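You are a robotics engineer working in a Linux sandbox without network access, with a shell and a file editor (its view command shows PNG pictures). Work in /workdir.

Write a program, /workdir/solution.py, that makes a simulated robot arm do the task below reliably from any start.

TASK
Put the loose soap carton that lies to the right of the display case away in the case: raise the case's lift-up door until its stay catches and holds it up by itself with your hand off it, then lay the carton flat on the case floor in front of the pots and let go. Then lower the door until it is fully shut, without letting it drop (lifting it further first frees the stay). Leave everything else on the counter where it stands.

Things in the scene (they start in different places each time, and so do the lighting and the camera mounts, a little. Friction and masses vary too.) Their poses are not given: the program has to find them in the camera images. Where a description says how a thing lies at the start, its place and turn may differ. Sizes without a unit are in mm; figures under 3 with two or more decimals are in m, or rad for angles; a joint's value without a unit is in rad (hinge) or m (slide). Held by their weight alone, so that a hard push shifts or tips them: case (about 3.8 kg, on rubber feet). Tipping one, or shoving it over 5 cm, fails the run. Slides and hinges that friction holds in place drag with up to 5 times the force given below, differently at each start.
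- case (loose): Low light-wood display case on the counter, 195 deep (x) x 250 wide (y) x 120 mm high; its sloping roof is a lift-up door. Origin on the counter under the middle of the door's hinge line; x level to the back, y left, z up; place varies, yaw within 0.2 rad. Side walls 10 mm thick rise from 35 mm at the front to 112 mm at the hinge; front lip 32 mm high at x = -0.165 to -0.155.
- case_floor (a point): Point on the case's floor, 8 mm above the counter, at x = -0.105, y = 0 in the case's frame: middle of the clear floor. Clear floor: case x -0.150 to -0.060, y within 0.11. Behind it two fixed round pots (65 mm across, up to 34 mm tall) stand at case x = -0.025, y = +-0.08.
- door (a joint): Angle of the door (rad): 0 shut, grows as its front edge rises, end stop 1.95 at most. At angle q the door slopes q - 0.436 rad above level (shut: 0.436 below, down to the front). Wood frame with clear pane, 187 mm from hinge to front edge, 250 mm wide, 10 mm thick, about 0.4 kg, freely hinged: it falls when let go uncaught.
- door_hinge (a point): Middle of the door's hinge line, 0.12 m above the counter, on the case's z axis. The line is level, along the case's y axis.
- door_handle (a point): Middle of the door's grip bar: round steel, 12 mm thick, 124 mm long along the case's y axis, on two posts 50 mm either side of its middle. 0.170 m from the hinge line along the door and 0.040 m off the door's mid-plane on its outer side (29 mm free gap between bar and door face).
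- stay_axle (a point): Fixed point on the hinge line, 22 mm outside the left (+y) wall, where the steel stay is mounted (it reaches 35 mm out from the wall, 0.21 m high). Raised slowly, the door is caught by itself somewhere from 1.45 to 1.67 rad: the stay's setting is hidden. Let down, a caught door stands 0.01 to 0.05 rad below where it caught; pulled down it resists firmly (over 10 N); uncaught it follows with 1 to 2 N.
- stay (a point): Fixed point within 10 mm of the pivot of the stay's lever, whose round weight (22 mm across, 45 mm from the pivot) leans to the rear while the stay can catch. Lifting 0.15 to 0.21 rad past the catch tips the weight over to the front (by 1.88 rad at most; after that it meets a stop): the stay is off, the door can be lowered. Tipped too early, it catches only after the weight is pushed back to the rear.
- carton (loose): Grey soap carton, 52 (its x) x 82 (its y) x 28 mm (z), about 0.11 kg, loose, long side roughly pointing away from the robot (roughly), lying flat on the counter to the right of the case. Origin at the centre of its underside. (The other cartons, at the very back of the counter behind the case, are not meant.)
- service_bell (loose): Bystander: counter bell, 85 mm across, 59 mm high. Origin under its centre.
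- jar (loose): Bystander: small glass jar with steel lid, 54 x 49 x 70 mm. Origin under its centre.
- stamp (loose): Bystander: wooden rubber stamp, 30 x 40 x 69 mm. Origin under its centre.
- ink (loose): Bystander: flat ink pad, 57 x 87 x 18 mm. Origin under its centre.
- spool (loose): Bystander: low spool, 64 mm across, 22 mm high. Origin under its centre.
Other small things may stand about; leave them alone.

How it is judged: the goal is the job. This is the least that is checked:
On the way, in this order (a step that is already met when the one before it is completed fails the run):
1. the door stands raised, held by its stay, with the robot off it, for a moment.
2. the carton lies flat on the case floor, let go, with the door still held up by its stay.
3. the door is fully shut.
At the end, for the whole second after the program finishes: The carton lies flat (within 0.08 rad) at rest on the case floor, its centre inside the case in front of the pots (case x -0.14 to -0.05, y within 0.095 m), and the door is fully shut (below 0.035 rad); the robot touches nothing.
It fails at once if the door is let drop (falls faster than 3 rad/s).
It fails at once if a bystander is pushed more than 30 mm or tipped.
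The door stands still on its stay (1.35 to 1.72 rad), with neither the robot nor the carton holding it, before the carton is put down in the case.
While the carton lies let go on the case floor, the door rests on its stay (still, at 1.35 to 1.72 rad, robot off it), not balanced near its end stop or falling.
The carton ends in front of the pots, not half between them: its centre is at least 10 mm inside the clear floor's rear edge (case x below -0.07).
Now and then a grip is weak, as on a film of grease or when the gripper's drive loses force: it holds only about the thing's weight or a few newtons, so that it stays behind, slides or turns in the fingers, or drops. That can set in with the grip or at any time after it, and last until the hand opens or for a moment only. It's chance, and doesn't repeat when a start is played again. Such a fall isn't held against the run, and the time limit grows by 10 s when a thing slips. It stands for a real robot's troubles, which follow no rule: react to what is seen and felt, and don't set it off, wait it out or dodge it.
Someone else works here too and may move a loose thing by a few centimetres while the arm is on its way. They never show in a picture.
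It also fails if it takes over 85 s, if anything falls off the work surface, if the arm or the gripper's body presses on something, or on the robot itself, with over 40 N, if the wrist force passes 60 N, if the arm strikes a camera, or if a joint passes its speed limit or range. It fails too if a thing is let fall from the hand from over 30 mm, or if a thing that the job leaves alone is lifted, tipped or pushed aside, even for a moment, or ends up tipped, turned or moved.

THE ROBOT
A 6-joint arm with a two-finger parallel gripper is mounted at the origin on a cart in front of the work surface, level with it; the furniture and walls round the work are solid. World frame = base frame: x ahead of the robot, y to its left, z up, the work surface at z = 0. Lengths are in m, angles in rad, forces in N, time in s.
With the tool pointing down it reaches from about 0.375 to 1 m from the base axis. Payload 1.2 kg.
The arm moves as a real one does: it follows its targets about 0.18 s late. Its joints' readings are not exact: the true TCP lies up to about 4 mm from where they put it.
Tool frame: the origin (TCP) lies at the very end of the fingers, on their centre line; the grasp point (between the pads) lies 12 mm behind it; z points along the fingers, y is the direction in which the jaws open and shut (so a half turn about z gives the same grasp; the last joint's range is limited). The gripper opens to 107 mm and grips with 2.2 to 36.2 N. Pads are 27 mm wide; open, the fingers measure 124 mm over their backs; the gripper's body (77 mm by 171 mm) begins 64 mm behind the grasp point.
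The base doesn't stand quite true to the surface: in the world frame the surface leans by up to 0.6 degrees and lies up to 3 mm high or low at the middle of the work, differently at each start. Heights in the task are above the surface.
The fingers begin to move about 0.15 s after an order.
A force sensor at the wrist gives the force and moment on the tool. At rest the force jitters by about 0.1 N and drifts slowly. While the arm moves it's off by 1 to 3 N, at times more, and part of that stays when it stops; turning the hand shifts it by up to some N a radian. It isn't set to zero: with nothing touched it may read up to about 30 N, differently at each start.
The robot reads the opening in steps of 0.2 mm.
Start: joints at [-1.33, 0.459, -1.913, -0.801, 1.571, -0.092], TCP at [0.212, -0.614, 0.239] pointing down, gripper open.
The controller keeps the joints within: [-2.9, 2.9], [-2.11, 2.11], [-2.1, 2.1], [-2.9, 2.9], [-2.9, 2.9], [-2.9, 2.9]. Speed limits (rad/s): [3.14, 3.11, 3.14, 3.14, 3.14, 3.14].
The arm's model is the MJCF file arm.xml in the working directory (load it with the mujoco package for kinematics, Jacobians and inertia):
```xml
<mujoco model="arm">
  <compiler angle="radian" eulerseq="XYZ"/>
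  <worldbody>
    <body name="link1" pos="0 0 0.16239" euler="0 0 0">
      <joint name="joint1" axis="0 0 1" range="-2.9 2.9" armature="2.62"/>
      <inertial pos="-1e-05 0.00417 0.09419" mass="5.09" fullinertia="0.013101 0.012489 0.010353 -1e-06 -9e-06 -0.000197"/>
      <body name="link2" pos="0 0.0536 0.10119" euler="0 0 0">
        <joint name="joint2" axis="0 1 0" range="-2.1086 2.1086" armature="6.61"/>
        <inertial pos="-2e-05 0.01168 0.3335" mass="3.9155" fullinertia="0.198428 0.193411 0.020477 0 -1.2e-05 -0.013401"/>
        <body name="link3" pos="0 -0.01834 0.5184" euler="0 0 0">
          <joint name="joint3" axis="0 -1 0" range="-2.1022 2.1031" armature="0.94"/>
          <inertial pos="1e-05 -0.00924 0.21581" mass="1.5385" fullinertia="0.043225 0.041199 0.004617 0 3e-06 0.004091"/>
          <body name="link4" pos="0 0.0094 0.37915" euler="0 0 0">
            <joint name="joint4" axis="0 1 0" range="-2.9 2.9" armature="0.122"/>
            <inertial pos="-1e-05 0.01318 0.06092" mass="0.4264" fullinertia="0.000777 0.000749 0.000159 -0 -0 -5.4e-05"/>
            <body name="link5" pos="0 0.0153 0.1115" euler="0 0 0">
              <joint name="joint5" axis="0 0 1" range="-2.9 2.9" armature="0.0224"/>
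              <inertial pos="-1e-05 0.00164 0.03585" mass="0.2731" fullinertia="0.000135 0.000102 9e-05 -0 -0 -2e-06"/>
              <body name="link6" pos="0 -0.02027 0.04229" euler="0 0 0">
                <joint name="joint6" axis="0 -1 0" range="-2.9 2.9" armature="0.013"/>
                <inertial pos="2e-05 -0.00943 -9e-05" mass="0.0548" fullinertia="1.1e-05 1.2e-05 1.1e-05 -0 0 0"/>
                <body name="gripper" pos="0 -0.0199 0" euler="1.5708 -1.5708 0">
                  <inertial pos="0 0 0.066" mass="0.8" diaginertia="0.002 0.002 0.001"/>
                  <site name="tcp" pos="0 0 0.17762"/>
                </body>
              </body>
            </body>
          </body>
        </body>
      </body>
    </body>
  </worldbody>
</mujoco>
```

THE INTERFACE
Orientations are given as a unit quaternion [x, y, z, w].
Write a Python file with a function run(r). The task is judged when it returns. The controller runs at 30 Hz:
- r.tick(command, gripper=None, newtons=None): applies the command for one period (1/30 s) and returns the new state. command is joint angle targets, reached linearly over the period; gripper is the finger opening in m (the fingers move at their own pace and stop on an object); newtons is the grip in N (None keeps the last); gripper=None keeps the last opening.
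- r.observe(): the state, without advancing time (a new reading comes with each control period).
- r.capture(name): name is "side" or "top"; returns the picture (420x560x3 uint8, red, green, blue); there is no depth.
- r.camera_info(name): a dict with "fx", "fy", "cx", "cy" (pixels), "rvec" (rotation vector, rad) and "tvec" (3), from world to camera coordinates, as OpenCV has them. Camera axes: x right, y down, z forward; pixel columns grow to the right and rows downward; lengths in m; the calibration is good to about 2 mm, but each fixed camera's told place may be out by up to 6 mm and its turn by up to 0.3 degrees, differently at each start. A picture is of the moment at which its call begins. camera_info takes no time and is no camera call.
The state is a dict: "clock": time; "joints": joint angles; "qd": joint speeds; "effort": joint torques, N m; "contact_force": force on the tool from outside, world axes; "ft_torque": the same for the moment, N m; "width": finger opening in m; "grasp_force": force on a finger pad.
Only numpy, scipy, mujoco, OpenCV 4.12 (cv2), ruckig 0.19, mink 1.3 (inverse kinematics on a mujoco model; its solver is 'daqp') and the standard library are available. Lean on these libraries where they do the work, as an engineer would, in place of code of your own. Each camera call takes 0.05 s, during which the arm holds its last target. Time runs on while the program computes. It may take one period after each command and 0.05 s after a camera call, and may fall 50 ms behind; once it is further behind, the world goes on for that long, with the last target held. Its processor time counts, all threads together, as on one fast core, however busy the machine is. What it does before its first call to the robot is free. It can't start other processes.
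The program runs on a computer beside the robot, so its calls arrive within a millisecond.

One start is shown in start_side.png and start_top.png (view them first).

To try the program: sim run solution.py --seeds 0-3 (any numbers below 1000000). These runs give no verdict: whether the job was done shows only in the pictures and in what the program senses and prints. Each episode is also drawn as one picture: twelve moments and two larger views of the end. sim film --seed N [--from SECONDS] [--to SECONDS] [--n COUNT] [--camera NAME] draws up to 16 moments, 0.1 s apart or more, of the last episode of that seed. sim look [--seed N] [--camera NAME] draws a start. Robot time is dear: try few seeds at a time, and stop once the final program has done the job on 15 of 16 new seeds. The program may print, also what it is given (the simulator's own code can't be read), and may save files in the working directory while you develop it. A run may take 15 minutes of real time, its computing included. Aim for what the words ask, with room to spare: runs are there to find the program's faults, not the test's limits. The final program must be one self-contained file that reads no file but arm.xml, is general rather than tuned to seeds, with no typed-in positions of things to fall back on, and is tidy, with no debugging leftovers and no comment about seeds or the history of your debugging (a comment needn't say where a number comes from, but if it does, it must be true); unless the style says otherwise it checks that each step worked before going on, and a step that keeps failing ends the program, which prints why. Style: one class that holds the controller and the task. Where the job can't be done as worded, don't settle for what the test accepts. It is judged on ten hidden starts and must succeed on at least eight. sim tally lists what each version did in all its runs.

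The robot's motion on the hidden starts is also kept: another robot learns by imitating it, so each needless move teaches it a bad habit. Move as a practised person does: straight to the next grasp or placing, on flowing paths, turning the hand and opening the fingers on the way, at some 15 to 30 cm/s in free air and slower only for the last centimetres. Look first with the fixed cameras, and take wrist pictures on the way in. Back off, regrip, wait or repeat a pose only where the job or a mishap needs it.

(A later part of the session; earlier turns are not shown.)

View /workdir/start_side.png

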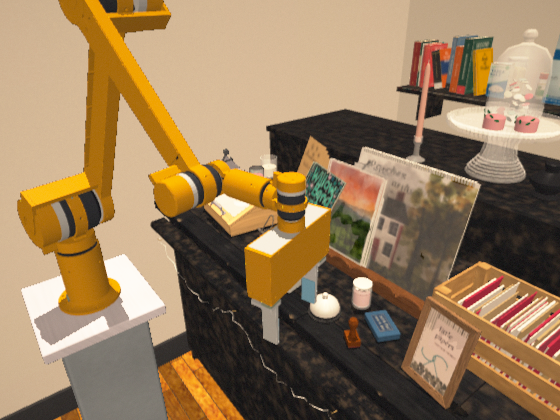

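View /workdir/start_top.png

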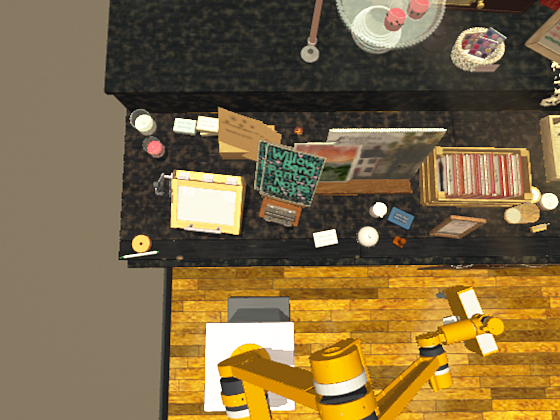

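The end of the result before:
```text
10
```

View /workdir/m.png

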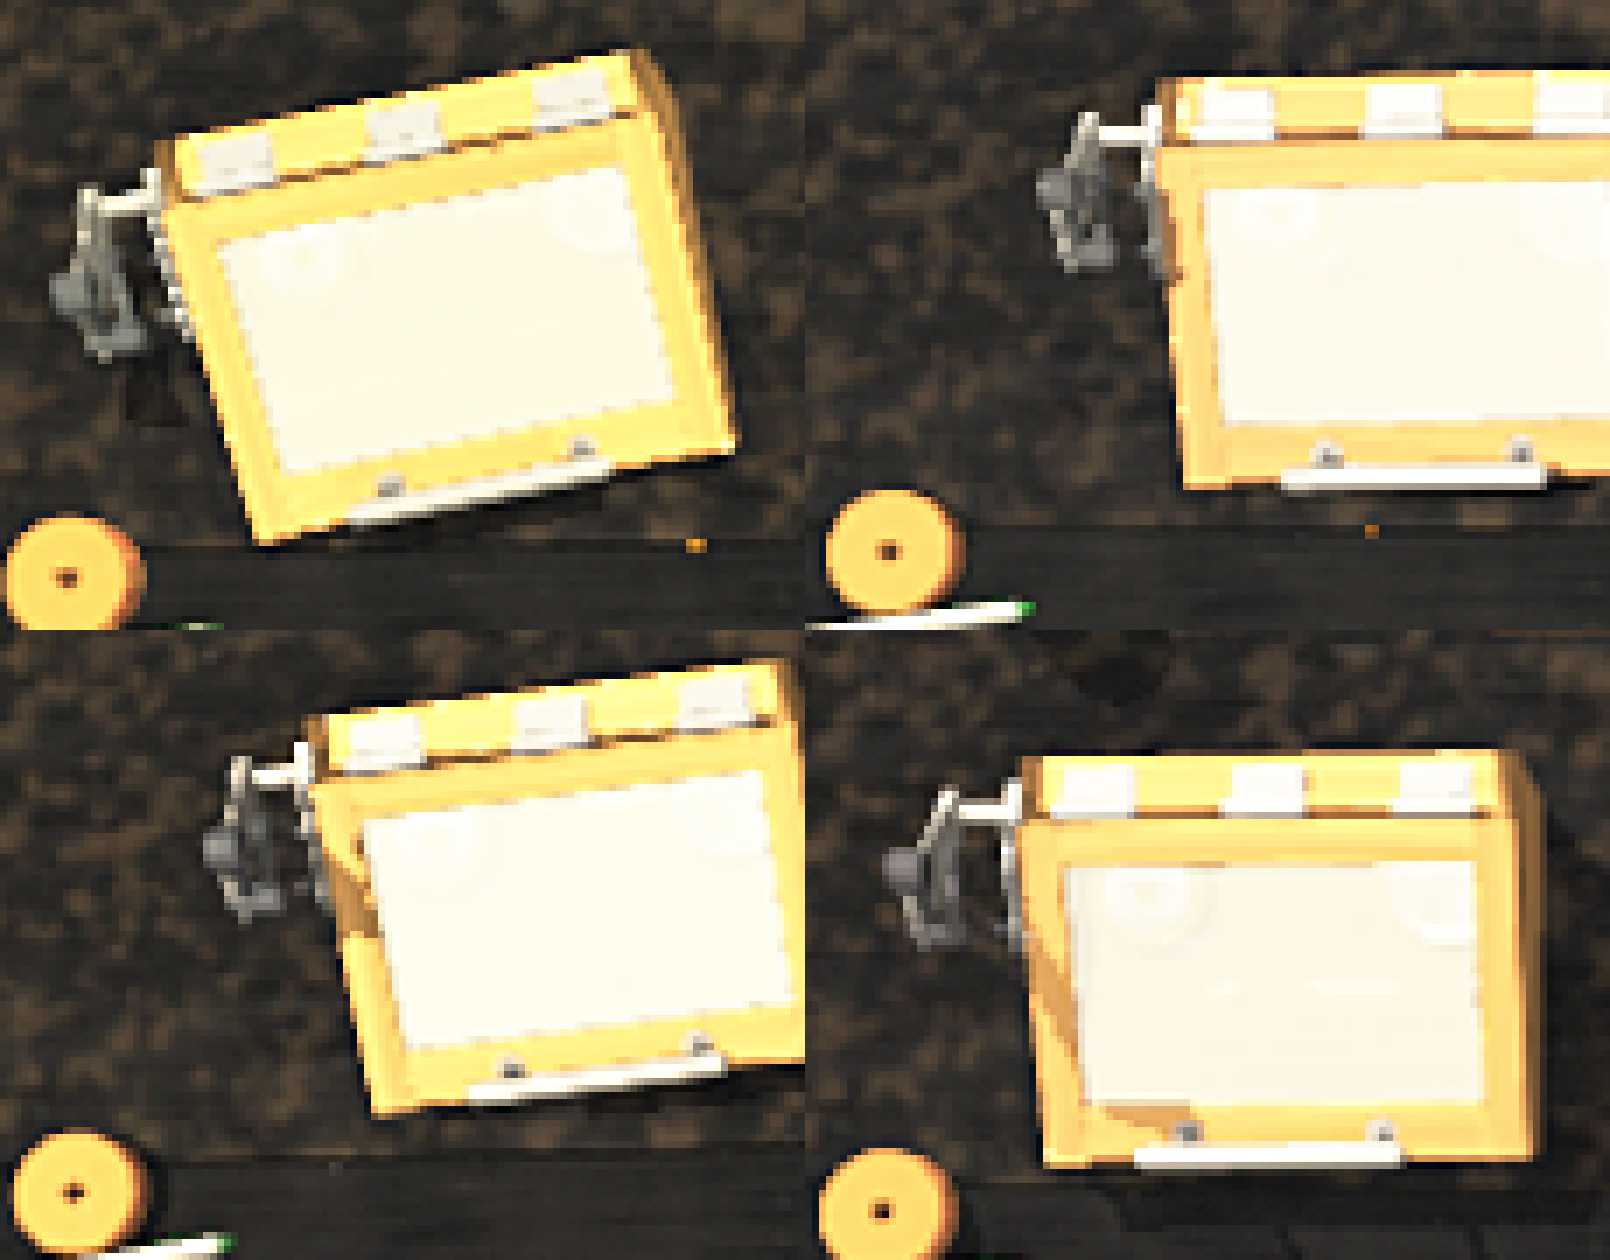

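```bash
cd /workdir; cat > dev/c.py <<'E'
from common import *
from scipy.optimize import least_squares
def dp(a,n,y,q=0):
    s=q-.436;return np.array([-a*np.cos(s)+n*np.sin(s),y,.12+a*np.sin(s)+n*np.cos(s)])
def seg(A,B,out,n=10):
    A,B=np.array(A,float),np.array(B,float);t=np.linspace(.1,.9,n)[:,None]
    return A+t*(B-A),np.tile(B-A,(n,1)),np.tile(out,(n,1))
def place(p,P,v=1):
    c,s=np.cos(p[2]),np.sin(p[2]);return P@np.array([[c,s,0],[-s,c,0],[0,0,1]])+v*np.array([p[0],p[1],0])
def meas(g,c,p,P,T,O,R):
    W=place(p,P);u=proj(c,W);t=proj(c,W+1e-3*place(p,T,0))-u;n=t[:,::-1]*[1,-1];n/=np.linalg.norm(n,axis=1)[:,None]
    n*=np.sign(((proj(c,W+1e-3*place(p,O,0))-u)*n).sum(1))[:,None]
    s=np.arange(-R-1,R+1.01,.25);xy=(u[:,None]+s[:,None]*n[:,None]).astype('f4')
    pr=cv2.remap(g,xy[...,0],xy[...,1],cv2.INTER_LINEAR);dr=pr[:,:-8]-pr[:,8:];s=s[4:-4]
    w=np.clip(dr-.7*dr.max(1)[:,None],0,None)*(abs(s-s[dr.argmax(1)][:,None])<1.5)+1e-9
    off=(w*s).sum(1)/w.sum(1);return u+off[:,None]*n,n,off,dr.max(1)
def fit(im,c,p,E):
    g=im[...,2].astype('f4'),im[...,1].astype('f4')
    for R in (6,3,2):
        M=[meas(g[ch],c,p,*e,R) for ch,e in E];U=np.vstack([m[0] for m in M]);N=np.vstack([m[1] for m in M]);P=np.vstack([e[0] for _,e in E])
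        s=least_squares(lambda p:((U-proj(c,place(p,P)))*N).sum(1),p,loss='soft_l1',f_scale=.3,x_scale=[.003,.003,.03]);p=s.x
    return p,np.median(s.fun.reshape(len(E),-1),axis=1)
if __name__=='__main__':
  d=dp(1,0,0)-dp(0,0,0);Y=np.array([0,1.,0]);X=np.array([1.,0,0])
  a0,a1,w=.022,.163,.103
  E=[(1,seg(dp(.187,.005,.07),dp(.187,.005,.125),d)),(1,seg(dp(.187,.005,-.07),dp(.187,.005,-.125),d)),(1,seg(dp(.09,.005,.125),dp(.187,.005,.125),Y)),(1,seg(dp(.0,.005,-.125),dp(.187,.005,-.125),-Y)),
   (1,seg([.03,-.11,.12],[.03,.11,.12],X)),(0,seg(dp(a0,.005,-w),dp(a0,.005,w),-d)),(0,seg(dp(a1,.005,-w),dp(a1,.005,w),d)),(0,seg(dp(a0,.005,w),dp(a1,.005,w),Y)),(0,seg(dp(a0,.005,-w),dp(a1,.005,-w),-Y)),(0,seg(dp(.17,.04,-.06)-.006*X,dp(.17,.04,.06)-.006*X,-X))]
  h=.16
  C=[(0,seg([h,-h,0],[h,h,0],X)),(0,seg([-h,h,0],[h,h,0],Y)),(0,seg([0.02,-h,0],[h,-h,0],-Y)),(0,seg([-h,.08,0],[-h,h,0],-X))]
  for k in range(12):
    D=pickle.load(open(f'data/p{k}.pkl','rb'));im,c=D['top']
    m=cv2.morphologyEx((im[...,1]>170).astype('u1'),cv2.MORPH_OPEN,np.ones((5,5)))
    u=proj(c,[.56,.2,.08]).astype(int);n,l=cv2.connectedComponents(m);pts=np.argwhere(l==l[u[1],u[0]])[:,::-1]
    W=np.array([(lambda o,d:o+d*(.085-o[2])/d[2])(*ray(c,q)) for q in cv2.convexHull(pts)[:,0]])
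    (x,y),_,a=cv2.minAreaRect(W[:,:2].astype('f4'));a=np.radians((a+45)%90-45)
    p,r=fit(im,c,np.array([x+.066*np.cos(a),y+.066*np.sin(a),a]),E);print(k,p,r.round(2))
  for k in range(12):
    D=pickle.load(open(f'data/p{k}.pkl','rb'));im,c=D['top']
    p,r=fit(im,c,np.zeros(3),C);im,c=D['side'];p2,r2=fit(im,c,np.zeros(3),[(0,seg([-h,h,0],[-.06,h,0],Y)),(0,seg([-h,-h,0],[-h,h,0],-X)),(0,seg([h,-h,0],[h,0,0],X)),(0,seg([-h,-h,0],[h,-h,0],-Y))]);print(k,p,r.round(2),p2,r2.round(2))
E
python dev/c.py
```

```text
0 [0.6428 0.2213 0.1775] [-0.12 -0.17  0.23  0.24 -0.59 -1.61 -1.88 -0.07 -0.09 -0.09]
1 [0.6518 0.1282 0.0223] [-0.3  -0.53  0.4   0.36 -0.23 -1.36 -1.9   0.11  0.15  0.04]
2 [0.624  0.1379 0.0344] [-0.15 -0.45  0.16  0.1  -0.53 -1.63 -1.96 -0.31 -0.18  0.04]
3 [ 0.6238  0.1704 -0.0425] [-0.1  -0.71  0.19 -0.06 -0.42 -1.34 -1.86 -0.19  0.12 -0.1 ]
4 [0.664  0.1971 0.0796] [-0.12 -0.23  0.12 -0.09 -0.66 -1.56 -1.93 -0.55 -0.16 -0.01]
5 [0.6618 0.1449 0.0931] [-0.15 -0.24  0.38  0.1  -0.35 -1.41 -1.89  0.07  0.35  0.02]
6 [ 0.6465  0.1301 -0.0471] [-0.08 -0.27  0.31  0.   -0.25 -1.22 -1.85 -0.14  0.18 -0.06]
7 [0.6236 0.1788 0.0702] [-0.26 -0.39  0.45  0.16 -0.32 -1.51 -1.94 -0.16  0.01 -0.07]
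8 [0.6721 0.1498 0.1056] [-0.18 -0.27  0.01 -0.1  -0.62 -1.54 -1.84 -0.43 -0.3  -0.14]
9 [ 0.626   0.1325 -0.0051] [-0.36 -0.41  0.3   0.07 -0.3  -1.33 -1.9  -0.12  0.1   0.04]
10 [0.6244 0.2203 0.1341] [-0.17 -0.39  0.33  0.14 -0.34 -1.45 -1.94 -0.11 -0.02 -0.06]
11 [0.6269 0.198  0.0234] [-0.12 -0.14 -0.08 -0.34 -0.89 -1.74 -1.75 -0.33 -0.04 -0.08]
0 [-0.0079  0.0095 -0.0326] [-0.77 -0.19 -0.11 -2.8 ] [ 0.014  -0.0038 -0.0114] [ 0.02 -0.35 -0.67 -0.02]
1 [ 0.005   0.0056 -0.0568] [-1.91 -0.69 -0.32 -0.4 ] [-0.0019 -0.0029 -0.0805] [-0.04 -1.79 -1.32 -0.09]
2 [ 0.0102 -0.0061 -0.0105] [-2.57 -0.14 -0.24 -0.38] [ 0.0141 -0.0201  0.0011] [-0.92 -0.07 -0.52 -0.44]
3 [ 0.0026  0.0043 -0.0585] [-1.52 -0.69 -0.5  -0.27] [-0.006  -0.0001 -0.0726] [ 0.16 -0.59 -0.93  0.35]
4 [-0.0071  0.0076 -0.0571] [-2.1  -0.62 -0.52 -0.56] [-0.0026 -0.0005 -0.0762] [-0.05 -1.63 -1.21 -0.29]
5 [-0.0047  0.0026 -0.0027] [ 0.01 -0.07 -0.1   0.03] [ 0.0027 -0.0089 -0.1109] [ 0.88 -0.43 -1.06  1.17]
6 [-0.0037 -0.0006 -0.0506] [-1.71 -0.56 -0.08 -0.54] [ 0.0004  0.0107 -0.0449] [ 0.12 -0.3  -0.27  0.27]
7 [ 0.0062  0.002  -0.05  ] [-1.06 -1.04 -0.27 -0.44] [ 0.0069 -0.0015  0.0011] [0.61 0.05 0.31 0.4 ]
8 [ 0.0061  0.0073 -0.0675] [-1.85 -1.04 -0.42 -0.61] [-0.0016  0.0011 -0.0551] [-0.26 -0.65 -1.35 -0.41]
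9 [-0.0055  0.0008 -0.0366] [-1.38 -0.17 -0.14 -1.67] [ 0.0114 -0.0095 -0.0063] [ 0.01 -0.08 -0.56  0.01]
10 [-0.0029  0.0068 -0.0559] [-1.85 -0.65 -0.42 -0.57] [ 0.0045  0.015  -0.0498] [0.49 0.1  0.24 0.61]
11 [ 0.0008  0.0002 -0.0267] [-0.74 -0.69 -0.37 -0.29] [-0.0011 -0.0165 -0.1093] [-0.   -1.   -1.02  0.01]
```

```bash
cd /workdir; sed -i 's/a0,a1,w=.022,.163,.103/a0,a1,w=.028,.155,.103/; s/h=.16$/h=.15/' dev/c.py; python dev/c.py
cat > dev/b.py <<'E'
from common import *
rows=[]
for k in (0,1,5):
    D=pickle.load(open(f'data/p{k}.pkl','rb'));r=[]
    for n in ('top','side'):
        im,c=D[n];u=proj(c,[0,0,0]).astype(int);x0,y0=max(u[0]-80,0),min(u[1]-50,300)
        a=cv2.resize(im[y0:y0+120,x0:x0+160,::-1],None,fx=4,fy=4,interpolation=cv2.INTER_CUBIC)
        P=(proj(c,np.array([[1,1,0],[1,-1,0],[-1,-1,0],[-1,1,0]])*.15)-(x0,y0)+.5)*4
        cv2.polylines(a,[P.astype(int)],True,(0,0,255));r.append(a)
    rows.append(np.hstack(r))
cv2.imwrite('m.png',np.vstack(rows))
E
python dev/b.py
```

View /workdir/m.png

```text
0 [0.6431 0.2212 0.1772] [-0.05 -0.12  0.24  0.25 -0.66 -0.14 -0.25 -0.14 -0.14 -0.02]
1 [0.6522 0.1283 0.023 ] [-0.21 -0.43  0.41  0.39 -0.33  0.2  -0.06  0.13  0.19  0.13]
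2 [0.6242 0.1379 0.0344] [-0.09 -0.42  0.17  0.11 -0.58 -0.14 -0.34 -0.3  -0.35  0.09]
3 [ 0.6242  0.1705 -0.0419] [ 0.   -0.6   0.19 -0.05 -0.53  0.13 -0.12 -0.18  0.06  0.01]
4 [0.6642 0.1971 0.0797] [-0.08 -0.17  0.14 -0.09 -0.73  0.04 -0.18 -0.49 -0.12  0.04]
5 [0.6621 0.1449 0.0933] [-0.05 -0.14  0.39  0.11 -0.43  0.11 -0.11  0.04  0.33  0.11]
6 [ 0.6469  0.1301 -0.0475] [ 0.03 -0.18  0.31 -0.   -0.35  0.29 -0.06 -0.13  0.16  0.04]
7 [0.624  0.1791 0.0714] [-0.19 -0.24  0.42  0.17 -0.45  0.   -0.33 -0.1  -0.02  0.06]
8 [0.6723 0.15   0.1072] [-0.16 -0.19  0.   -0.1  -0.67  0.02 -0.12 -0.51 -0.3  -0.08]
9 [ 0.6265  0.1325 -0.005 ] [-0.25 -0.26  0.33  0.06 -0.43  0.17 -0.13 -0.17  0.12  0.16]
10 [0.6247 0.2203 0.1331] [-0.04 -0.32  0.32  0.15 -0.45  0.08 -0.19 -0.09  0.02  0.03]
11 [0.6266 0.1979 0.0233] [-0.2  -0.2  -0.07 -0.33 -0.82 -0.09  0.05 -0.3  -0.05 -0.17]
0 [-0.0045  0.0121 -0.0109] [0.27 1.58 2.14 0.17] [ 0.0037 -0.012  -0.0253] [ 2.01 -0.39 -0.41  0.41]
1 [ 0.0036  0.0113 -0.0008] [0.23 0.43 3.4  0.2 ] [-0.0022 -0.009  -0.015 ] [ 2.   -0.28 -0.22  0.36]
2 [ 0.0006 -0.0042 -0.0218] [0.15 1.85 2.01 0.1 ] [ 0.0014 -0.0241 -0.0443] [ 0.63 -1.28 -1.08  1.12]
3 [-0.0006  0.0041 -0.0203] [0.18 1.75 2.08 0.15] [-0.0035 -0.0092 -0.0113] [ 2.   -0.29 -0.31  0.48]
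4 [-0.0055  0.0132 -0.0089] [0.27 0.54 2.98 0.23] [-0.0025 -0.0076 -0.003 ] [ 1.98 -0.02 -0.04  0.34]
5 [ 0.0043  0.0044 -0.0131] [0.25 1.77 2.06 0.15] [ 0.0023  0.0152 -0.0065] [ 0.02 -0.25 -0.17  0.2 ]
6 [-0.0012  0.      0.002 ] [0.33 1.72 2.12 0.3 ] [ 0.0059  0.0109 -0.0075] [1.92 0.06 0.09 1.94]
7 [ 0.0018  0.0024 -0.0187] [0.11 1.5  2.03 0.11] [-0.0043 -0.0106 -0.0147] [ 2.   -0.47 -0.31  0.74]
8 [ 0.0071  0.006  -0.009 ] [0.31 1.77 2.1  0.22] [-0.0051 -0.0057 -0.0111] [ 2.   -0.28 -0.22  0.3 ]
9 [-0.0014  0.0092 -0.0005] [0.19 0.26 0.96 0.18] [ 0.0013 -0.0173 -0.016 ] [ 2.01 -0.44 -0.44  0.56]
10 [-0.0008  0.0134 -0.0037] [0.3  0.28 2.52 0.29] [-0.0051  0.0097 -0.0932] [ 1.54 -0.43 -0.26  1.73]
11 [-0.0066  0.0018 -0.0153] [0.31 1.57 2.09 0.1 ] [ 0.0005 -0.0023 -0.0361] [0.34 0.25 0.08 1.22]
```

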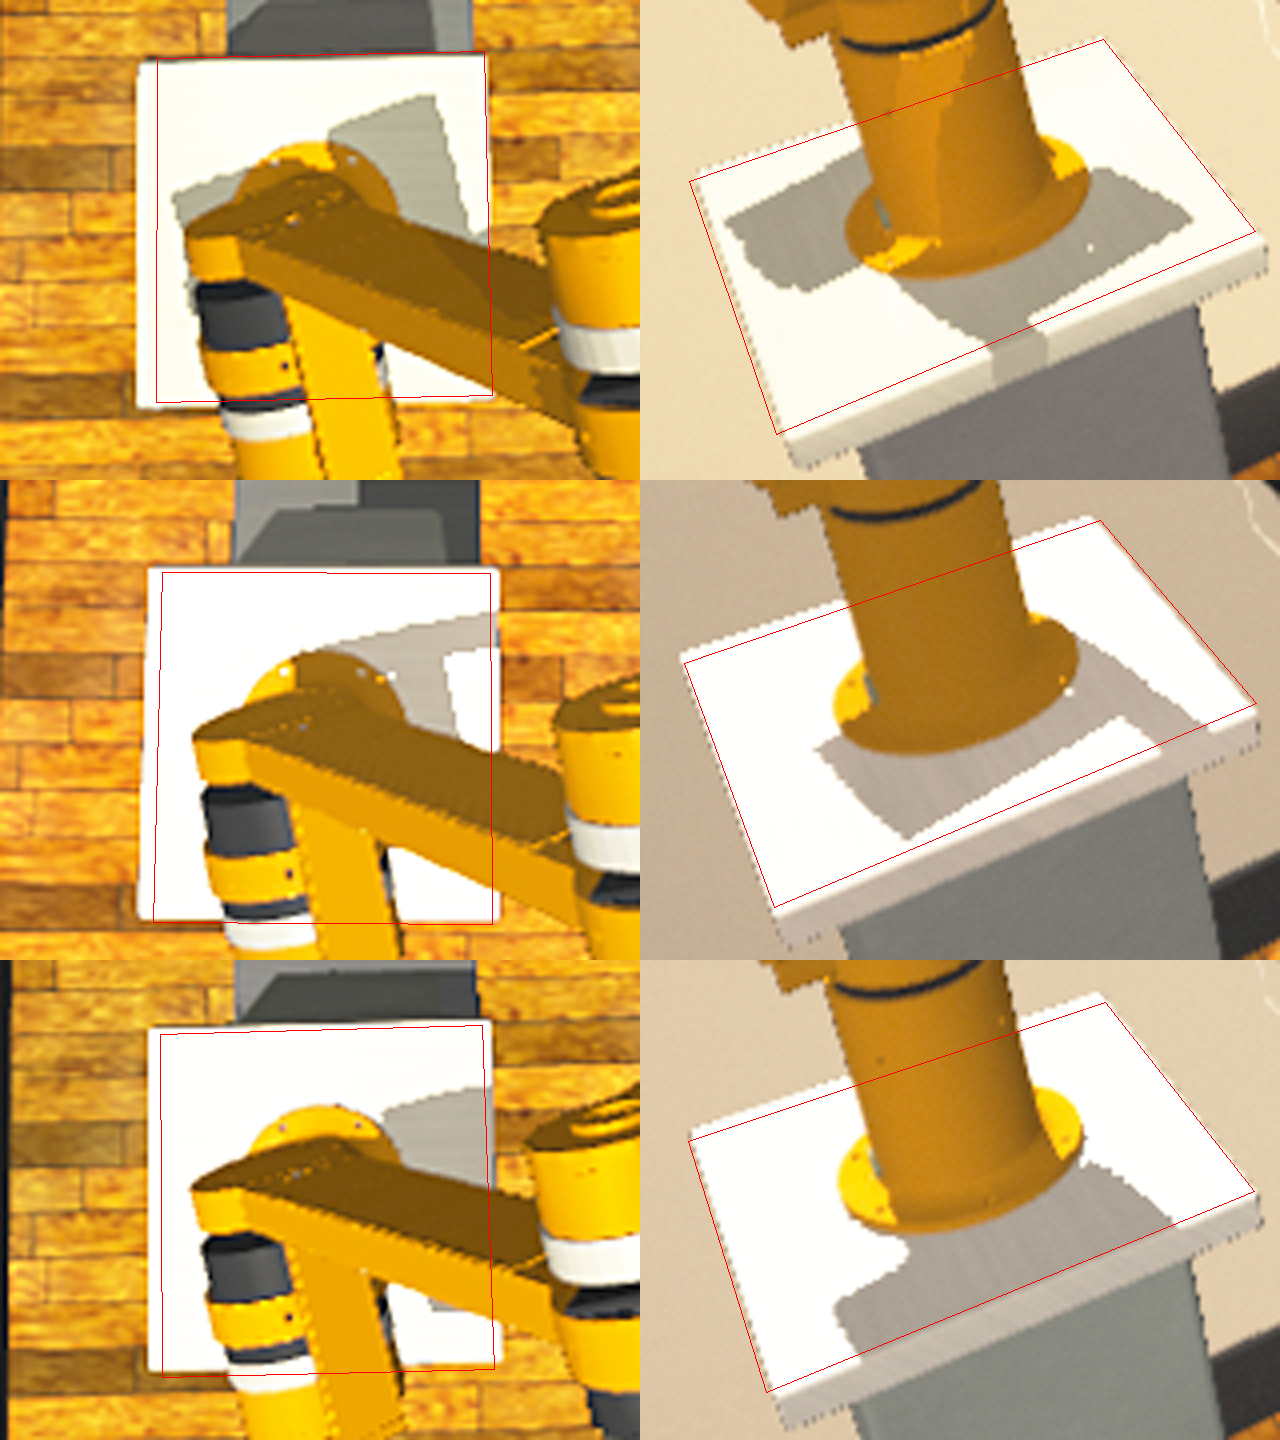

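```bash
cd /workdir; cat > dev/d.py <<'E'
from c import *
Y=np.array([0,1.,0]);X=np.array([1.,0,0]);hx,hy=.153,.159
def offs(im,c,E,R=5):
    g=im[...,2].astype('f4');out=[]
    for e in E:
        U,n,off,st=meas(g,c,np.zeros(3),*e,R)
        W=np.array([(lambda o,d:o+d*(0-o[2])/d[2])(*ray(c,q)) for q in U]);out.append(np.median(W@np.abs(e[2][0])))
    return np.array(out)*1000
A=[]
for k in range(12):
    D=pickle.load(open(f'data/p{k}.pkl','rb'))
    E=[seg([hx,-hy,0],[hx,hy,0],X,20),seg([-hx,.08,0],[-hx,hy,0],-X),seg([-hx,hy,0],[hx,hy,0],Y,20),seg([0.0,-hy,0],[hx,-hy,0],-Y)]
    a=offs(*D['top'],E)
    E=[seg([hx,-hy,0],[hx,hy,0],X,20),seg([-hx,-hy,0],[-hx,hy,0],-X,20),seg([-hx,hy,0],[-.08,hy,0],Y,20),seg([-hx,-hy,0],[hx,-hy,0],-Y,20)]
    b=offs(*D['side'],E,4);A.append(np.r_[a,b])
    print(k,a.round(1),(a[0]-a[1]).round(1),(a[2]-a[3]).round(1),'|',b.round(1))
print(np.mean(A,0),np.std(A,0))
E
python dev/d.py
```

```text
0 [ 146.4 -153.8  168.1 -152.5] 300.2 320.6 | [ 150.6 -145.4  157.9 -164. ]
1 [ 154.4 -147.   163.5 -158.2] 301.4 321.7 | [ 146.5 -151.5  165.8 -160.1]
2 [ 151.  -147.2  153.2 -166.1] 298.2 319.3 | [ 146.9 -145.8  136.8 -174.8]
3 [ 149.9 -148.7  161.3 -158.9] 298.7 320.2 | [ 145.5 -152.8  167.2 -161.1]
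4 [ 145.7 -155.3  165.4 -156.6] 301.0 322.0 | [ 147.1 -152.3  166.3 -159.1]
5 [ 155.2 -144.8  162.1 -157.5] 300.0 319.6 | [ 151.2 -147.2  166.2 -162.6]
6 [ 150.1 -152.6  157.8 -164.1] 302.7 321.9 | [ 156.  -144.6  175.7 -150.2]
7 [ 152.5 -146.5  157.8 -160.5] 299.0 318.4 | [ 144.5 -153.3  161.4 -163.5]
8 [ 158.2 -142.7  163.6 -157. ] 300.9 320.6 | [ 143.1 -154.7  166.5 -157. ]
9 [ 149.3 -151.9  160.2 -161.8] 301.2 322.0 | [ 149.2 -148.3  151.4 -169.4]
10 [ 150.3 -151.5  164.6 -156.9] 301.8 321.4 | [ 145.3 -151.1  180.9 -147.2]
11 [ 144.5 -155.   157.7 -160.8] 299.5 318.5 | [ 147.7 -148.1  153.8 -160.8]
[ 150.6096 -149.7653  161.2766 -159.2324  147.8076 -149.6066  162.4827 -160.8144] [ 3.8628  3.9955  3.9745  3.5232  3.3619  3.2866 11.0714  7.0953]
```

```bash
cd /workdir; cat > dev/e.py <<'E'
from common import *
from scipy.spatial.transform import Rotation as Ro
G=mujoco.mjtGeom
sp=mujoco.MjSpec.from_file('arm.xml')
def cyl(b,n,a,c,r): sp.body(b).add_geom(name=n,type=G.mjGEOM_CYLINDER,fromto=[*a,*c],size=[r,0,0],mass=0)
cyl('link3','fore',(0,-.015,0),(0,-.025,.379),.028)
cyl('link4','j4',(0,-.105,0),(0,.022,0),.035)
cyl('link4','l4',(0,.0153,.03),(0,.0153,.13),.029)
cyl('link6','j6',(0,-.03,0),(0,.072,0),.028)
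sp.body('gripper').add_geom(name='body',type=G.mjGEOM_BOX,pos=[0,0,.0585],size=[.0385,.0855,.043],mass=0)
sp.body('gripper').add_geom(name='fing',type=G.mjGEOM_BOX,pos=[0,0,.1396],size=[.0135,.062,.038],mass=0)
b=sp.worldbody.add_body(name='door',mocap=True);b.add_geom(name='door',type=G.mjGEOM_BOX,pos=[-.0935,0,0],size=[.0935,.125,.005])
b=sp.worldbody.add_body(name='case',mocap=True);b.add_geom(name='lip',type=G.mjGEOM_BOX,pos=[-.16,0,.016],size=[.005,.125,.016])
for s in(1,-1):
  b.add_geom(name=f'w{s}',type=G.mjGEOM_BOX,pos=[-.0825+.02*.423,s*.12,.0735-.02*.906],size=[.091,.005,.02],quat=Ro.from_euler('y',-.436).as_quat()[[3,0,1,2]])
m=sp.compile();d=mujoco.MjData(m)
def fk(q):
    d.qpos[:]=q;mujoco.mj_kinematics(m,d);return d.site_xpos[0].copy(),d.site_xmat[0].reshape(3,3).copy()
def ik(p,R):
    w=p-.21779*R[:,2];off=.05996;r=np.sqrt(w[0]**2+w[1]**2-off**2)
    q1=np.arctan2(w[1],w[0])-np.arctan2(off,r)
    L=Ro.from_euler('z',-q1).as_matrix()@R;z=L[:,2]
    pit=np.arctan2(-z[2],z[0])+np.pi
    pit=np.pi+np.arctan2(-z[2],z[0])
    q5=-np.arccos(-z[1]);a=np.array([np.sin(pit),0,np.cos(pit)])
    q6=np.arctan2(a@L[:,1],a@L[:,0])
    x,h=r-.15379*a[0],w[2]-.26358-.15379*a[2];l1,l2=.5184,.37915
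    c=(x*x+h*h-l1*l1-l2*l2)/(2*l1*l2);e=np.arccos(np.clip(c,-1,1))
    q2=np.arctan2(x,h)-np.arctan2(l2*np.sin(e),l1+l2*np.cos(e))
    return np.array([q1,q2,-e,pit-q2-e,q5,q6])
def tool(head,tilt):
    return Ro.from_euler('ZY',[head,np.pi-tilt]).as_matrix()
def dist(a,b): return mujoco.mj_geomDistance(m,d,m.geom(a).id,m.geom(b).id,.2,None)
if __name__=='__main__':
    p,R=np.array([.5,.2,.1]),tool(.3,.6);q=ik(p,R);print(q,fk(q),R)
    D=pickle.load(open('data/p0.pkl','rb'));fk(D['s']['joints']);out=[]
    for n,(x0,y0,x1,y1),k in (('side',(100,120,350,360),4),('top',(330,260,530,420),6)):
        im,c=D[n];o=cv2.resize(im[y0:y1,x0:x1,::-1],None,fx=k,fy=k,interpolation=cv2.INTER_CUBIC)
        for g in ('fore','j4','l4','j6','body','fing'):
            i=m.geom(g).id;s=m.geom_size[i];t=np.linspace(0,6.28,24)
            P=np.array([[a,b,c_] for a in(-1,1) for b in(-1,1) for c_ in(-1,1)])*s if m.geom_type[i]==G.mjGEOM_BOX else np.vstack([np.c_[s[0]*np.cos(t),s[0]*np.sin(t),0*t+z] for z in(-s[1],s[1])])
            u=((proj(c,P@d.geom_xmat[i].reshape(3,3).T+d.geom_xpos[i])-(x0,y0)+.5)*k).astype(int)
            cv2.polylines(o,[cv2.convexHull(u)],True,(255,0,0),2)
        out.append(o)
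    cv2.imwrite('m.png',np.hstack(out))
E
python dev/e.py
```

View /workdir/m.png

```text
[ 0.2597  0.6573 -1.859   1.5965 -1.5936  0.0333] (array([0.5, 0.2, 0.1]), array([[-0.8064, -0.2424,  0.5394],
       [-0.1798,  0.9695,  0.1669],
       [-0.5634,  0.0376, -0.8253]])) [[-0.7885 -0.2955  0.5394]
 [-0.2439  0.9553  0.1669]
 [-0.5646  0.     -0.8253]]
```

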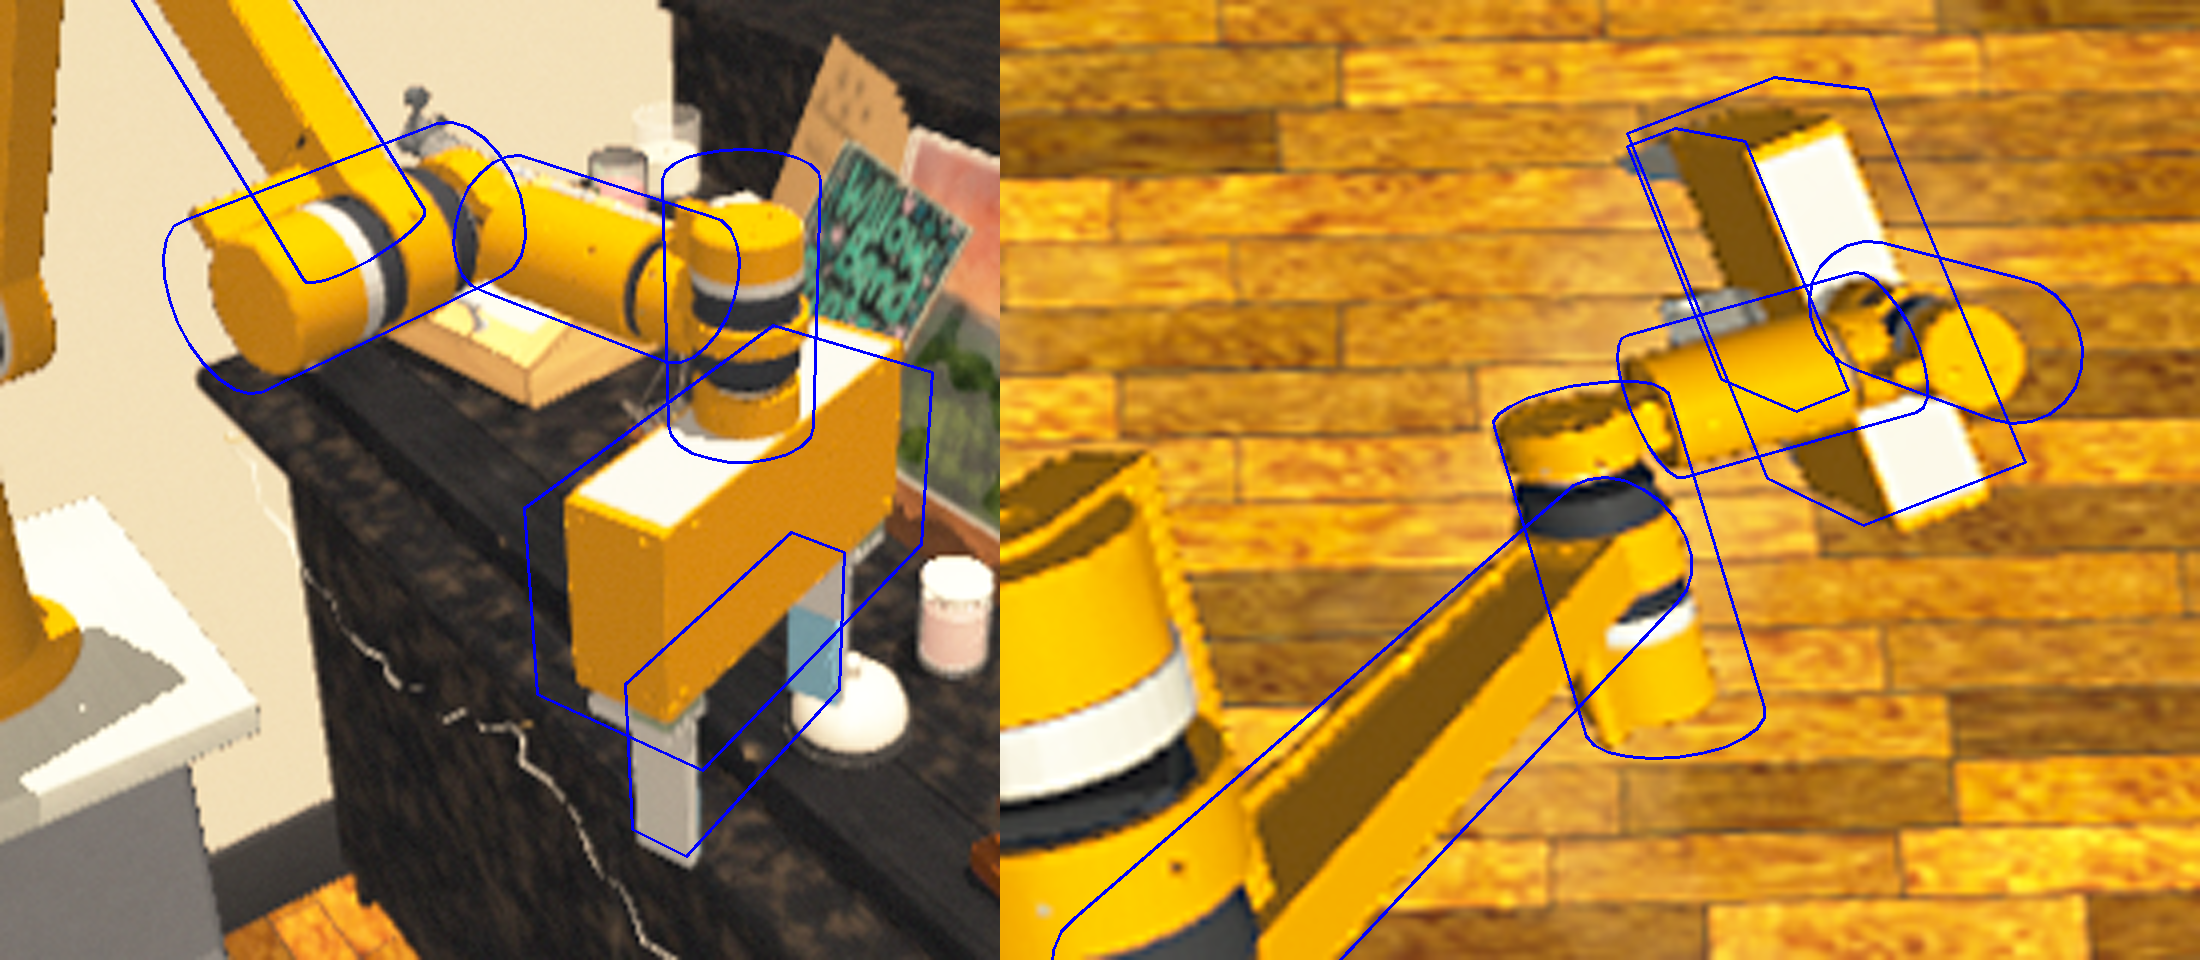

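```bash
cd /workdir; sed -i 's/q6=np.arctan2(a@L/q6=np.arctan2(-a@L/; s/(0,-.105,0),(0,.022,0),.035/(0,-.093,0),(0,.02,0),.032/; s/(0,.0153,.13),.029/(0,.0153,.13),.027/; s/(0,.072,0),.028/(0,.062,0),.025/' dev/e.py
cat > dev/f.py <<'E'
from e import *
import itertools
def setcase(c,q):
    d.mocap_pos[0]=[c[0],c[1],.12];d.mocap_quat[0]=Ro.from_euler('ZY',[c[2],q-.436]).as_quat()[[3,0,1,2]]
    d.mocap_pos[1]=[c[0],c[1],0];d.mocap_quat[1]=Ro.from_euler('Z',c[2]).as_quat()[[3,0,1,2]]
p,R=np.array([.5,.2,.1]),tool(.3,.6);print(abs(fk(ik(p,R))[1]-R).max())
for c in [(.62,.125,-.2),(.62,.125,.2),(.62,.225,-.2),(.62,.225,.2),(.675,.125,-.2),(.675,.225,-.2),(.645,.175,0)]:
  for qd in (1.40,1.53):
   for ax,(hx,hy,g) in (('82',(.026,.041,0)),('52',(.041,.026,.01))):
    setcase(c,qd);out=[]
    for tilt in (30,35,40,45,50):
      best=(-1,)
      for y in np.arange(-.06,.061,.02):
        for h in np.radians(np.arange(-30,31,10)):
          ex=hx*np.cos(h)+hy*abs(np.sin(h));x=-.155+.009+ex
          if abs(y)+.062*np.cos(h)+.0135*abs(np.sin(h))>.107 or x>-.09 or x+ex>-.055:continue
          Rz=Ro.from_euler('z',c[2]).as_matrix();R=tool(c[2]+h,np.radians(tilt))
          p=np.array([c[0],c[1],0])+Rz@[x-g*np.cos(h),y-g*np.sin(h),.008+.022]+.012*R[:,2]
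          q=ik(p,R)
          if q[2]<-2.085:continue
          fk(q);dd=min(dist(a,'door') for a in('fore','j4','l4','body'));dw=min(dist('body',b) for b in('lip','w1','w-1'))
          if dw>.004 and dd>best[0]:best=(dd,y,np.degrees(h),q[2])
      out.append('%d:'%tilt+('--' if best[0]<-.5 else '%3.0f(y%3.0f h%3.0f e%.2f)'%(best[0]*1e3,best[1]*1e3,best[2],-best[3])))
    print(c,qd,ax,*out)
E
python dev/f.py
```

```text
4.877641241407549e-06
(0.62, 0.125, -0.2) 1.4 82 30:  1(y 40 h-30 e1.51) 35: -7(y 40 h-30 e1.53) 40:-14(y 40 h-30 e1.54) 45:-15(y-40 h 20 e2.06) 50: -8(y  0 h  0 e2.01)
(0.62, 0.125, -0.2) 1.4 52 30:-14(y-40 h 10 e1.87) 35:-22(y-40 h 10 e1.93) 40:-23(y-40 h 10 e1.99) 45:-18(y-40 h 10 e2.06) 50: -6(y-40 h  0 e2.08)
(0.62, 0.125, -0.2) 1.53 82 30:-17(y 40 h-30 e1.51) 35:-26(y 40 h-30 e1.53) 40:-22(y-40 h  0 e1.98) 45: -1(y-40 h  0 e2.03) 50: 14(y  0 h  0 e2.01)
(0.62, 0.125, -0.2) 1.53 52 30:-36(y-40 h 10 e1.87) 35:-34(y-40 h 10 e1.93) 40:-26(y-40 h 10 e1.99) 45: -5(y-40 h 10 e2.06) 50: 14(y-40 h  0 e2.08)
(0.62, 0.125, 0.2) 1.4 82 30:-10(y 40 h-10 e1.85) 35: -6(y-40 h 30 e1.78) 40: 10(y-40 h 30 e1.82) 45: 16(y  0 h  0 e2.07) 50: 26(y-40 h 10 e2.07)
(0.62, 0.125, 0.2) 1.4 52 30: -8(y 40 h-10 e1.84) 35:-21(y 40 h  0 e1.93) 40: -7(y-40 h  0 e1.99) 45: 12(y-20 h  0 e2.06) 50: 23(y-40 h 10 e2.07)
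(0.62, 0.125, 0.2) 1.53 82 30: -1(y-40 h 30 e1.74) 35: 12(y-40 h 30 e1.78) 40: 27(y-40 h 30 e1.82) 45: 35(y  0 h  0 e2.07) 50: 47(y-40 h 10 e2.07)
(0.62, 0.125, 0.2) 1.53 52 30:-32(y 40 h-10 e1.84) 35:-13(y-40 h  0 e1.93) 40:  9(y-40 h  0 e1.99) 45: 31(y-20 h  0 e2.06) 50: 45(y-40 h 10 e2.07)
(0.62, 0.225, -0.2) 1.4 82 30: -7(y 20 h-30 e1.35) 35:-16(y 40 h-30 e1.30) 40: -8(y 40 h-30 e1.31) 45:-24(y 40 h-20 e1.45) 50:-14(y 40 h  0 e1.73)
(0.62, 0.225, -0.2) 1.4 52 30:-22(y 40 h-10 e1.46) 35:-26(y-40 h 10 e1.82) 40:-27(y-40 h 10 e1.87) 45:-29(y-40 h 10 e1.93) 50:-17(y-40 h 10 e1.99)
(0.62, 0.225, -0.2) 1.53 82 30:-25(y-40 h 30 e1.77) 35:-13(y 40 h-30 e1.30) 40: -7(y 40 h-30 e1.31) 45: -7(y 40 h  0 e1.68) 50: 10(y 20 h  0 e1.78)
(0.62, 0.225, -0.2) 1.53 52 30:-38(y 40 h-10 e1.46) 35:-38(y-40 h 10 e1.82) 40:-29(y 40 h  0 e1.63) 45:-12(y 40 h  0 e1.67) 50:  5(y 20 h  0 e1.77)
(0.62, 0.225, 0.2) 1.4 82 30:-10(y-20 h 10 e1.79) 35: -7(y 40 h 30 e1.76) 40: -4(y-40 h  0 e1.95) 45: 11(y-20 h  0 e2.00) 50: 37(y-40 h  0 e2.07)
(0.62, 0.225, 0.2) 1.4 52 30: -8(y  0 h 10 e1.78) 35:-21(y-40 h  0 e1.87) 40: -8(y-40 h  0 e1.93) 45: 11(y-40 h  0 e2.00) 50: 32(y-40 h  0 e2.06)
(0.62, 0.225, 0.2) 1.53 82 30:-13(y 20 h 30 e1.71) 35:-10(y-40 h  0 e1.88) 40:  8(y-20 h  0 e1.94) 45: 30(y-20 h  0 e2.00) 50: 57(y-40 h  0 e2.07)
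(0.62, 0.225, 0.2) 1.53 52 30:-32(y-40 h-10 e1.77) 35:-15(y-40 h  0 e1.87) 40:  3(y-20 h  0 e1.92) 45: 29(y-40 h  0 e2.00) 50: 52(y-40 h  0 e2.06)
(0.675, 0.125, -0.2) 1.4 82 30: -1(y 40 h-30 e1.34) 35:-10(y-40 h 30 e1.75) 40:-22(y  0 h 20 e1.79) 45:-15(y-40 h 20 e1.91) 50:  0(y-40 h 10 e1.97)
(0.675, 0.125, -0.2) 1.4 52 30:-13(y-40 h 10 e1.71) 35:-22(y-40 h 10 e1.78) 40:-23(y-40 h 10 e1.84) 45:-16(y-40 h 10 e1.91) 50: -1(y-40 h 10 e1.97)
(0.675, 0.125, -0.2) 1.53 82 30:-17(y-40 h 30 e1.69) 35:-33(y-40 h 30 e1.75) 40:-20(y-40 h  0 e1.83) 45:  0(y-40 h  0 e1.89) 50: 21(y-40 h  0 e1.94)
(0.675, 0.125, -0.2) 1.53 52 30:-36(y-40 h 10 e1.71) 35:-34(y-40 h 10 e1.78) 40:-25(y-40 h  0 e1.82) 45: -4(y-40 h 10 e1.91) 50: 18(y-40 h 10 e1.97)
(0.675, 0.225, -0.2) 1.4 82 30: -9(y 20 h-30 e1.18) 35:-16(y-40 h 30 e1.68) 40:-15(y 40 h-30 e1.15) 45:-24(y 20 h 30 e1.71) 50:-12(y-40 h  0 e1.80)
(0.675, 0.225, -0.2) 1.4 52 30:-22(y-40 h 10 e1.60) 35:-25(y-40 h 10 e1.67) 40:-26(y-40 h 10 e1.73) 45:-28(y-40 h 10 e1.79) 50:-15(y-40 h 10 e1.85)
(0.675, 0.225, -0.2) 1.53 82 30:-24(y-40 h 30 e1.61) 35:-15(y 40 h-30 e1.13) 40:-17(y 40 h-30 e1.15) 45: -8(y 40 h  0 e1.55) 50: 11(y-40 h  0 e1.80)
(0.675, 0.225, -0.2) 1.53 52 30:-39(y-40 h 10 e1.60) 35:-37(y-40 h 10 e1.67) 40:-31(y 40 h  0 e1.49) 45:-13(y 40 h  0 e1.54) 50:  6(y-40 h  0 e1.79)
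(0.645, 0.175, 0) 1.4 82 30:-11(y-40 h 10 e1.78) 35: -7(y-40 h 30 e1.79) 40:-16(y-40 h 10 e1.91) 45: -1(y-40 h 10 e1.97) 50: 17(y-40 h  0 e2.03)
(0.645, 0.175, 0) 1.4 52 30: -9(y-40 h 10 e1.77) 35:-22(y-20 h 10 e1.82) 40:-17(y-40 h 10 e1.90) 45: -2(y-40 h 10 e1.97) 50: 18(y-40 h 10 e2.03)
(0.645, 0.175, 0) 1.53 82 30:-14(y-40 h 30 e1.72) 35:-27(y-40 h 10 e1.84) 40: -6(y-40 h 10 e1.91) 45: 17(y-40 h 10 e1.97) 50: 37(y-40 h  0 e2.03)
(0.645, 0.175, 0) 1.53 52 30:-33(y-40 h 10 e1.77) 35:-28(y-40 h 10 e1.84) 40: -7(y-40 h 10 e1.90) 45: 15(y-40 h 10 e1.97) 50: 37(y-40 h 10 e2.03)
```

```bash
cd /workdir; cat > dev/g.py <<'E'
from e import *
from scipy.optimize import minimize
def setcase(c,q):
    d.mocap_pos[0]=[c[0],c[1],.12];d.mocap_quat[0]=Ro.from_euler('ZY',[c[2],q-.436]).as_quat()[[3,0,1,2]]
    d.mocap_pos[1]=[c[0],c[1],0];d.mocap_quat[1]=Ro.from_euler('Z',c[2]).as_quat()[[3,0,1,2]]
for c in [(.62,.125,-.2),(.62,.125,0),(.62,.125,.2),(.62,.225,-.2),(.675,.125,-.2),(.675,.225,-.2),(.645,.175,0)]:
  for qd in (1.41,):
   for ax,(hx,hy,g) in (('82',(.026,.041,0)),('52',(.041,.026,.012))):
    setcase(c,qd);out=[]
    for tilt in (50,55,60,65):
      best=(-1,)
      for y in np.arange(-.06,.061,.02):
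        for h in np.radians(np.arange(-20,41,10)):
         for gap in (.008,.014,.02,.026):
          ex=hx*np.cos(h)+hy*abs(np.sin(h));x=-.155+gap+ex
          if abs(y)+(hy+.018)*np.cos(h)+.0135*abs(np.sin(h))>.107 or x>-.085 or x+ex>-.052:continue
          Rz=Ro.from_euler('z',c[2]).as_matrix();R=tool(c[2]+h,np.radians(tilt))
          p=np.array([c[0],c[1],0])+Rz@[x-g*np.cos(h),y-g*np.sin(h),.008+.024]+.012*R[:,2]
          q=ik(p,R)
          if q[2]<-2.085:continue
          m.geom('fing').size[1]=hy+.016
          fk(q);dd=min(dist(a,'door') for a in('fore','j4','l4','body'));dw=min(dist(a,b) for b in('lip','w1','w-1') for a in ('body','fing'))
          if dw>.005 and dd>best[0]:best=(dd,y,np.degrees(h),q[2],gap)
      out.append('%d:'%tilt+('--' if best[0]<-.5 else '%3.0f(y%3.0f h%3.0f e%.2f g%.0f)'%(best[0]*1e3,best[1]*1e3,best[2],-best[3],best[4]*1e3)))
    print(c,qd,ax,*out)
E
python dev/g.py
```

```text
(0.62, 0.125, -0.2) 1.41 82 50: -2(y-20 h  0 e2.05 g8) 55: 12(y 20 h  0 e2.02 g8) 60: 23(y 40 h  0 e2.02 g14) 65:  0(y 40 h  0 e2.06 g20)
(0.62, 0.125, -0.2) 1.41 52 50: -6(y  0 h 10 e2.06 g8) 55: 10(y 20 h 10 e2.08 g8) 60: 22(y 20 h  0 e2.06 g14) 65: 32(y 60 h  0 e2.01 g20)
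(0.62, 0.125, 0) 1.41 82 50: 11(y 40 h  0 e2.06 g8) 55: 14(y 40 h  0 e2.08 g26) 60:-- 65:--
(0.62, 0.125, 0) 1.41 52 50: 13(y 20 h  0 e2.08 g8) 55: 24(y 60 h  0 e2.08 g8) 60:-- 65:--
(0.62, 0.125, 0.2) 1.41 82 50: 22(y-40 h 10 e2.06 g14) 55: 23(y  0 h 20 e2.07 g14) 60:-- 65:--
(0.62, 0.125, 0.2) 1.41 52 50: 33(y-60 h 10 e2.06 g8) 55:-- 60:-- 65:--
(0.62, 0.225, -0.2) 1.41 82 50:-11(y-40 h  0 e1.93 g8) 55:  8(y-40 h  0 e1.98 g8) 60: 21(y-40 h  0 e2.01 g14) 65: 34(y-40 h  0 e2.05 g20)
(0.62, 0.225, -0.2) 1.41 52 50: -3(y 40 h-20 e1.46 g8) 55:  5(y-40 h 10 e2.05 g8) 60: 19(y-60 h  0 e2.05 g14) 65: 29(y  0 h  0 e1.95 g20)
(0.675, 0.125, -0.2) 1.41 82 50:  3(y-40 h  0 e1.95 g8) 55: 22(y-40 h  0 e2.00 g8) 60: 30(y  0 h  0 e1.97 g14) 65: 51(y-40 h  0 e2.08 g20)
(0.675, 0.125, -0.2) 1.41 52 50:  0(y-60 h 10 e2.00 g8) 55: 23(y-40 h 10 e2.03 g8) 60: 37(y-60 h  0 e2.07 g14) 65: 48(y-40 h  0 e2.07 g20)
(0.675, 0.225, -0.2) 1.41 82 50: -9(y-40 h  0 e1.80 g8) 55:  7(y  0 h  0 e1.76 g8) 60: 23(y-40 h  0 e1.89 g14) 65: 37(y-40 h  0 e1.93 g20)
(0.675, 0.225, -0.2) 1.41 52 50: -9(y-60 h 10 e1.90 g8) 55:  7(y-40 h 10 e1.92 g8) 60: 20(y-40 h  0 e1.89 g14) 65: 34(y-40 h  0 e1.93 g20)
(0.645, 0.175, 0) 1.41 82 50: 22(y-40 h 10 e2.04 g8) 55: 35(y-20 h  0 e2.07 g8) 60: 41(y 20 h  0 e2.06 g14) 65: 52(y 40 h  0 e2.06 g20)
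(0.645, 0.175, 0) 1.41 52 50: 25(y-60 h  0 e2.05 g8) 55: 36(y-20 h 10 e2.08 g8) 60: 42(y  0 h  0 e2.08 g14) 65: 49(y 40 h  0 e2.06 g20)
```

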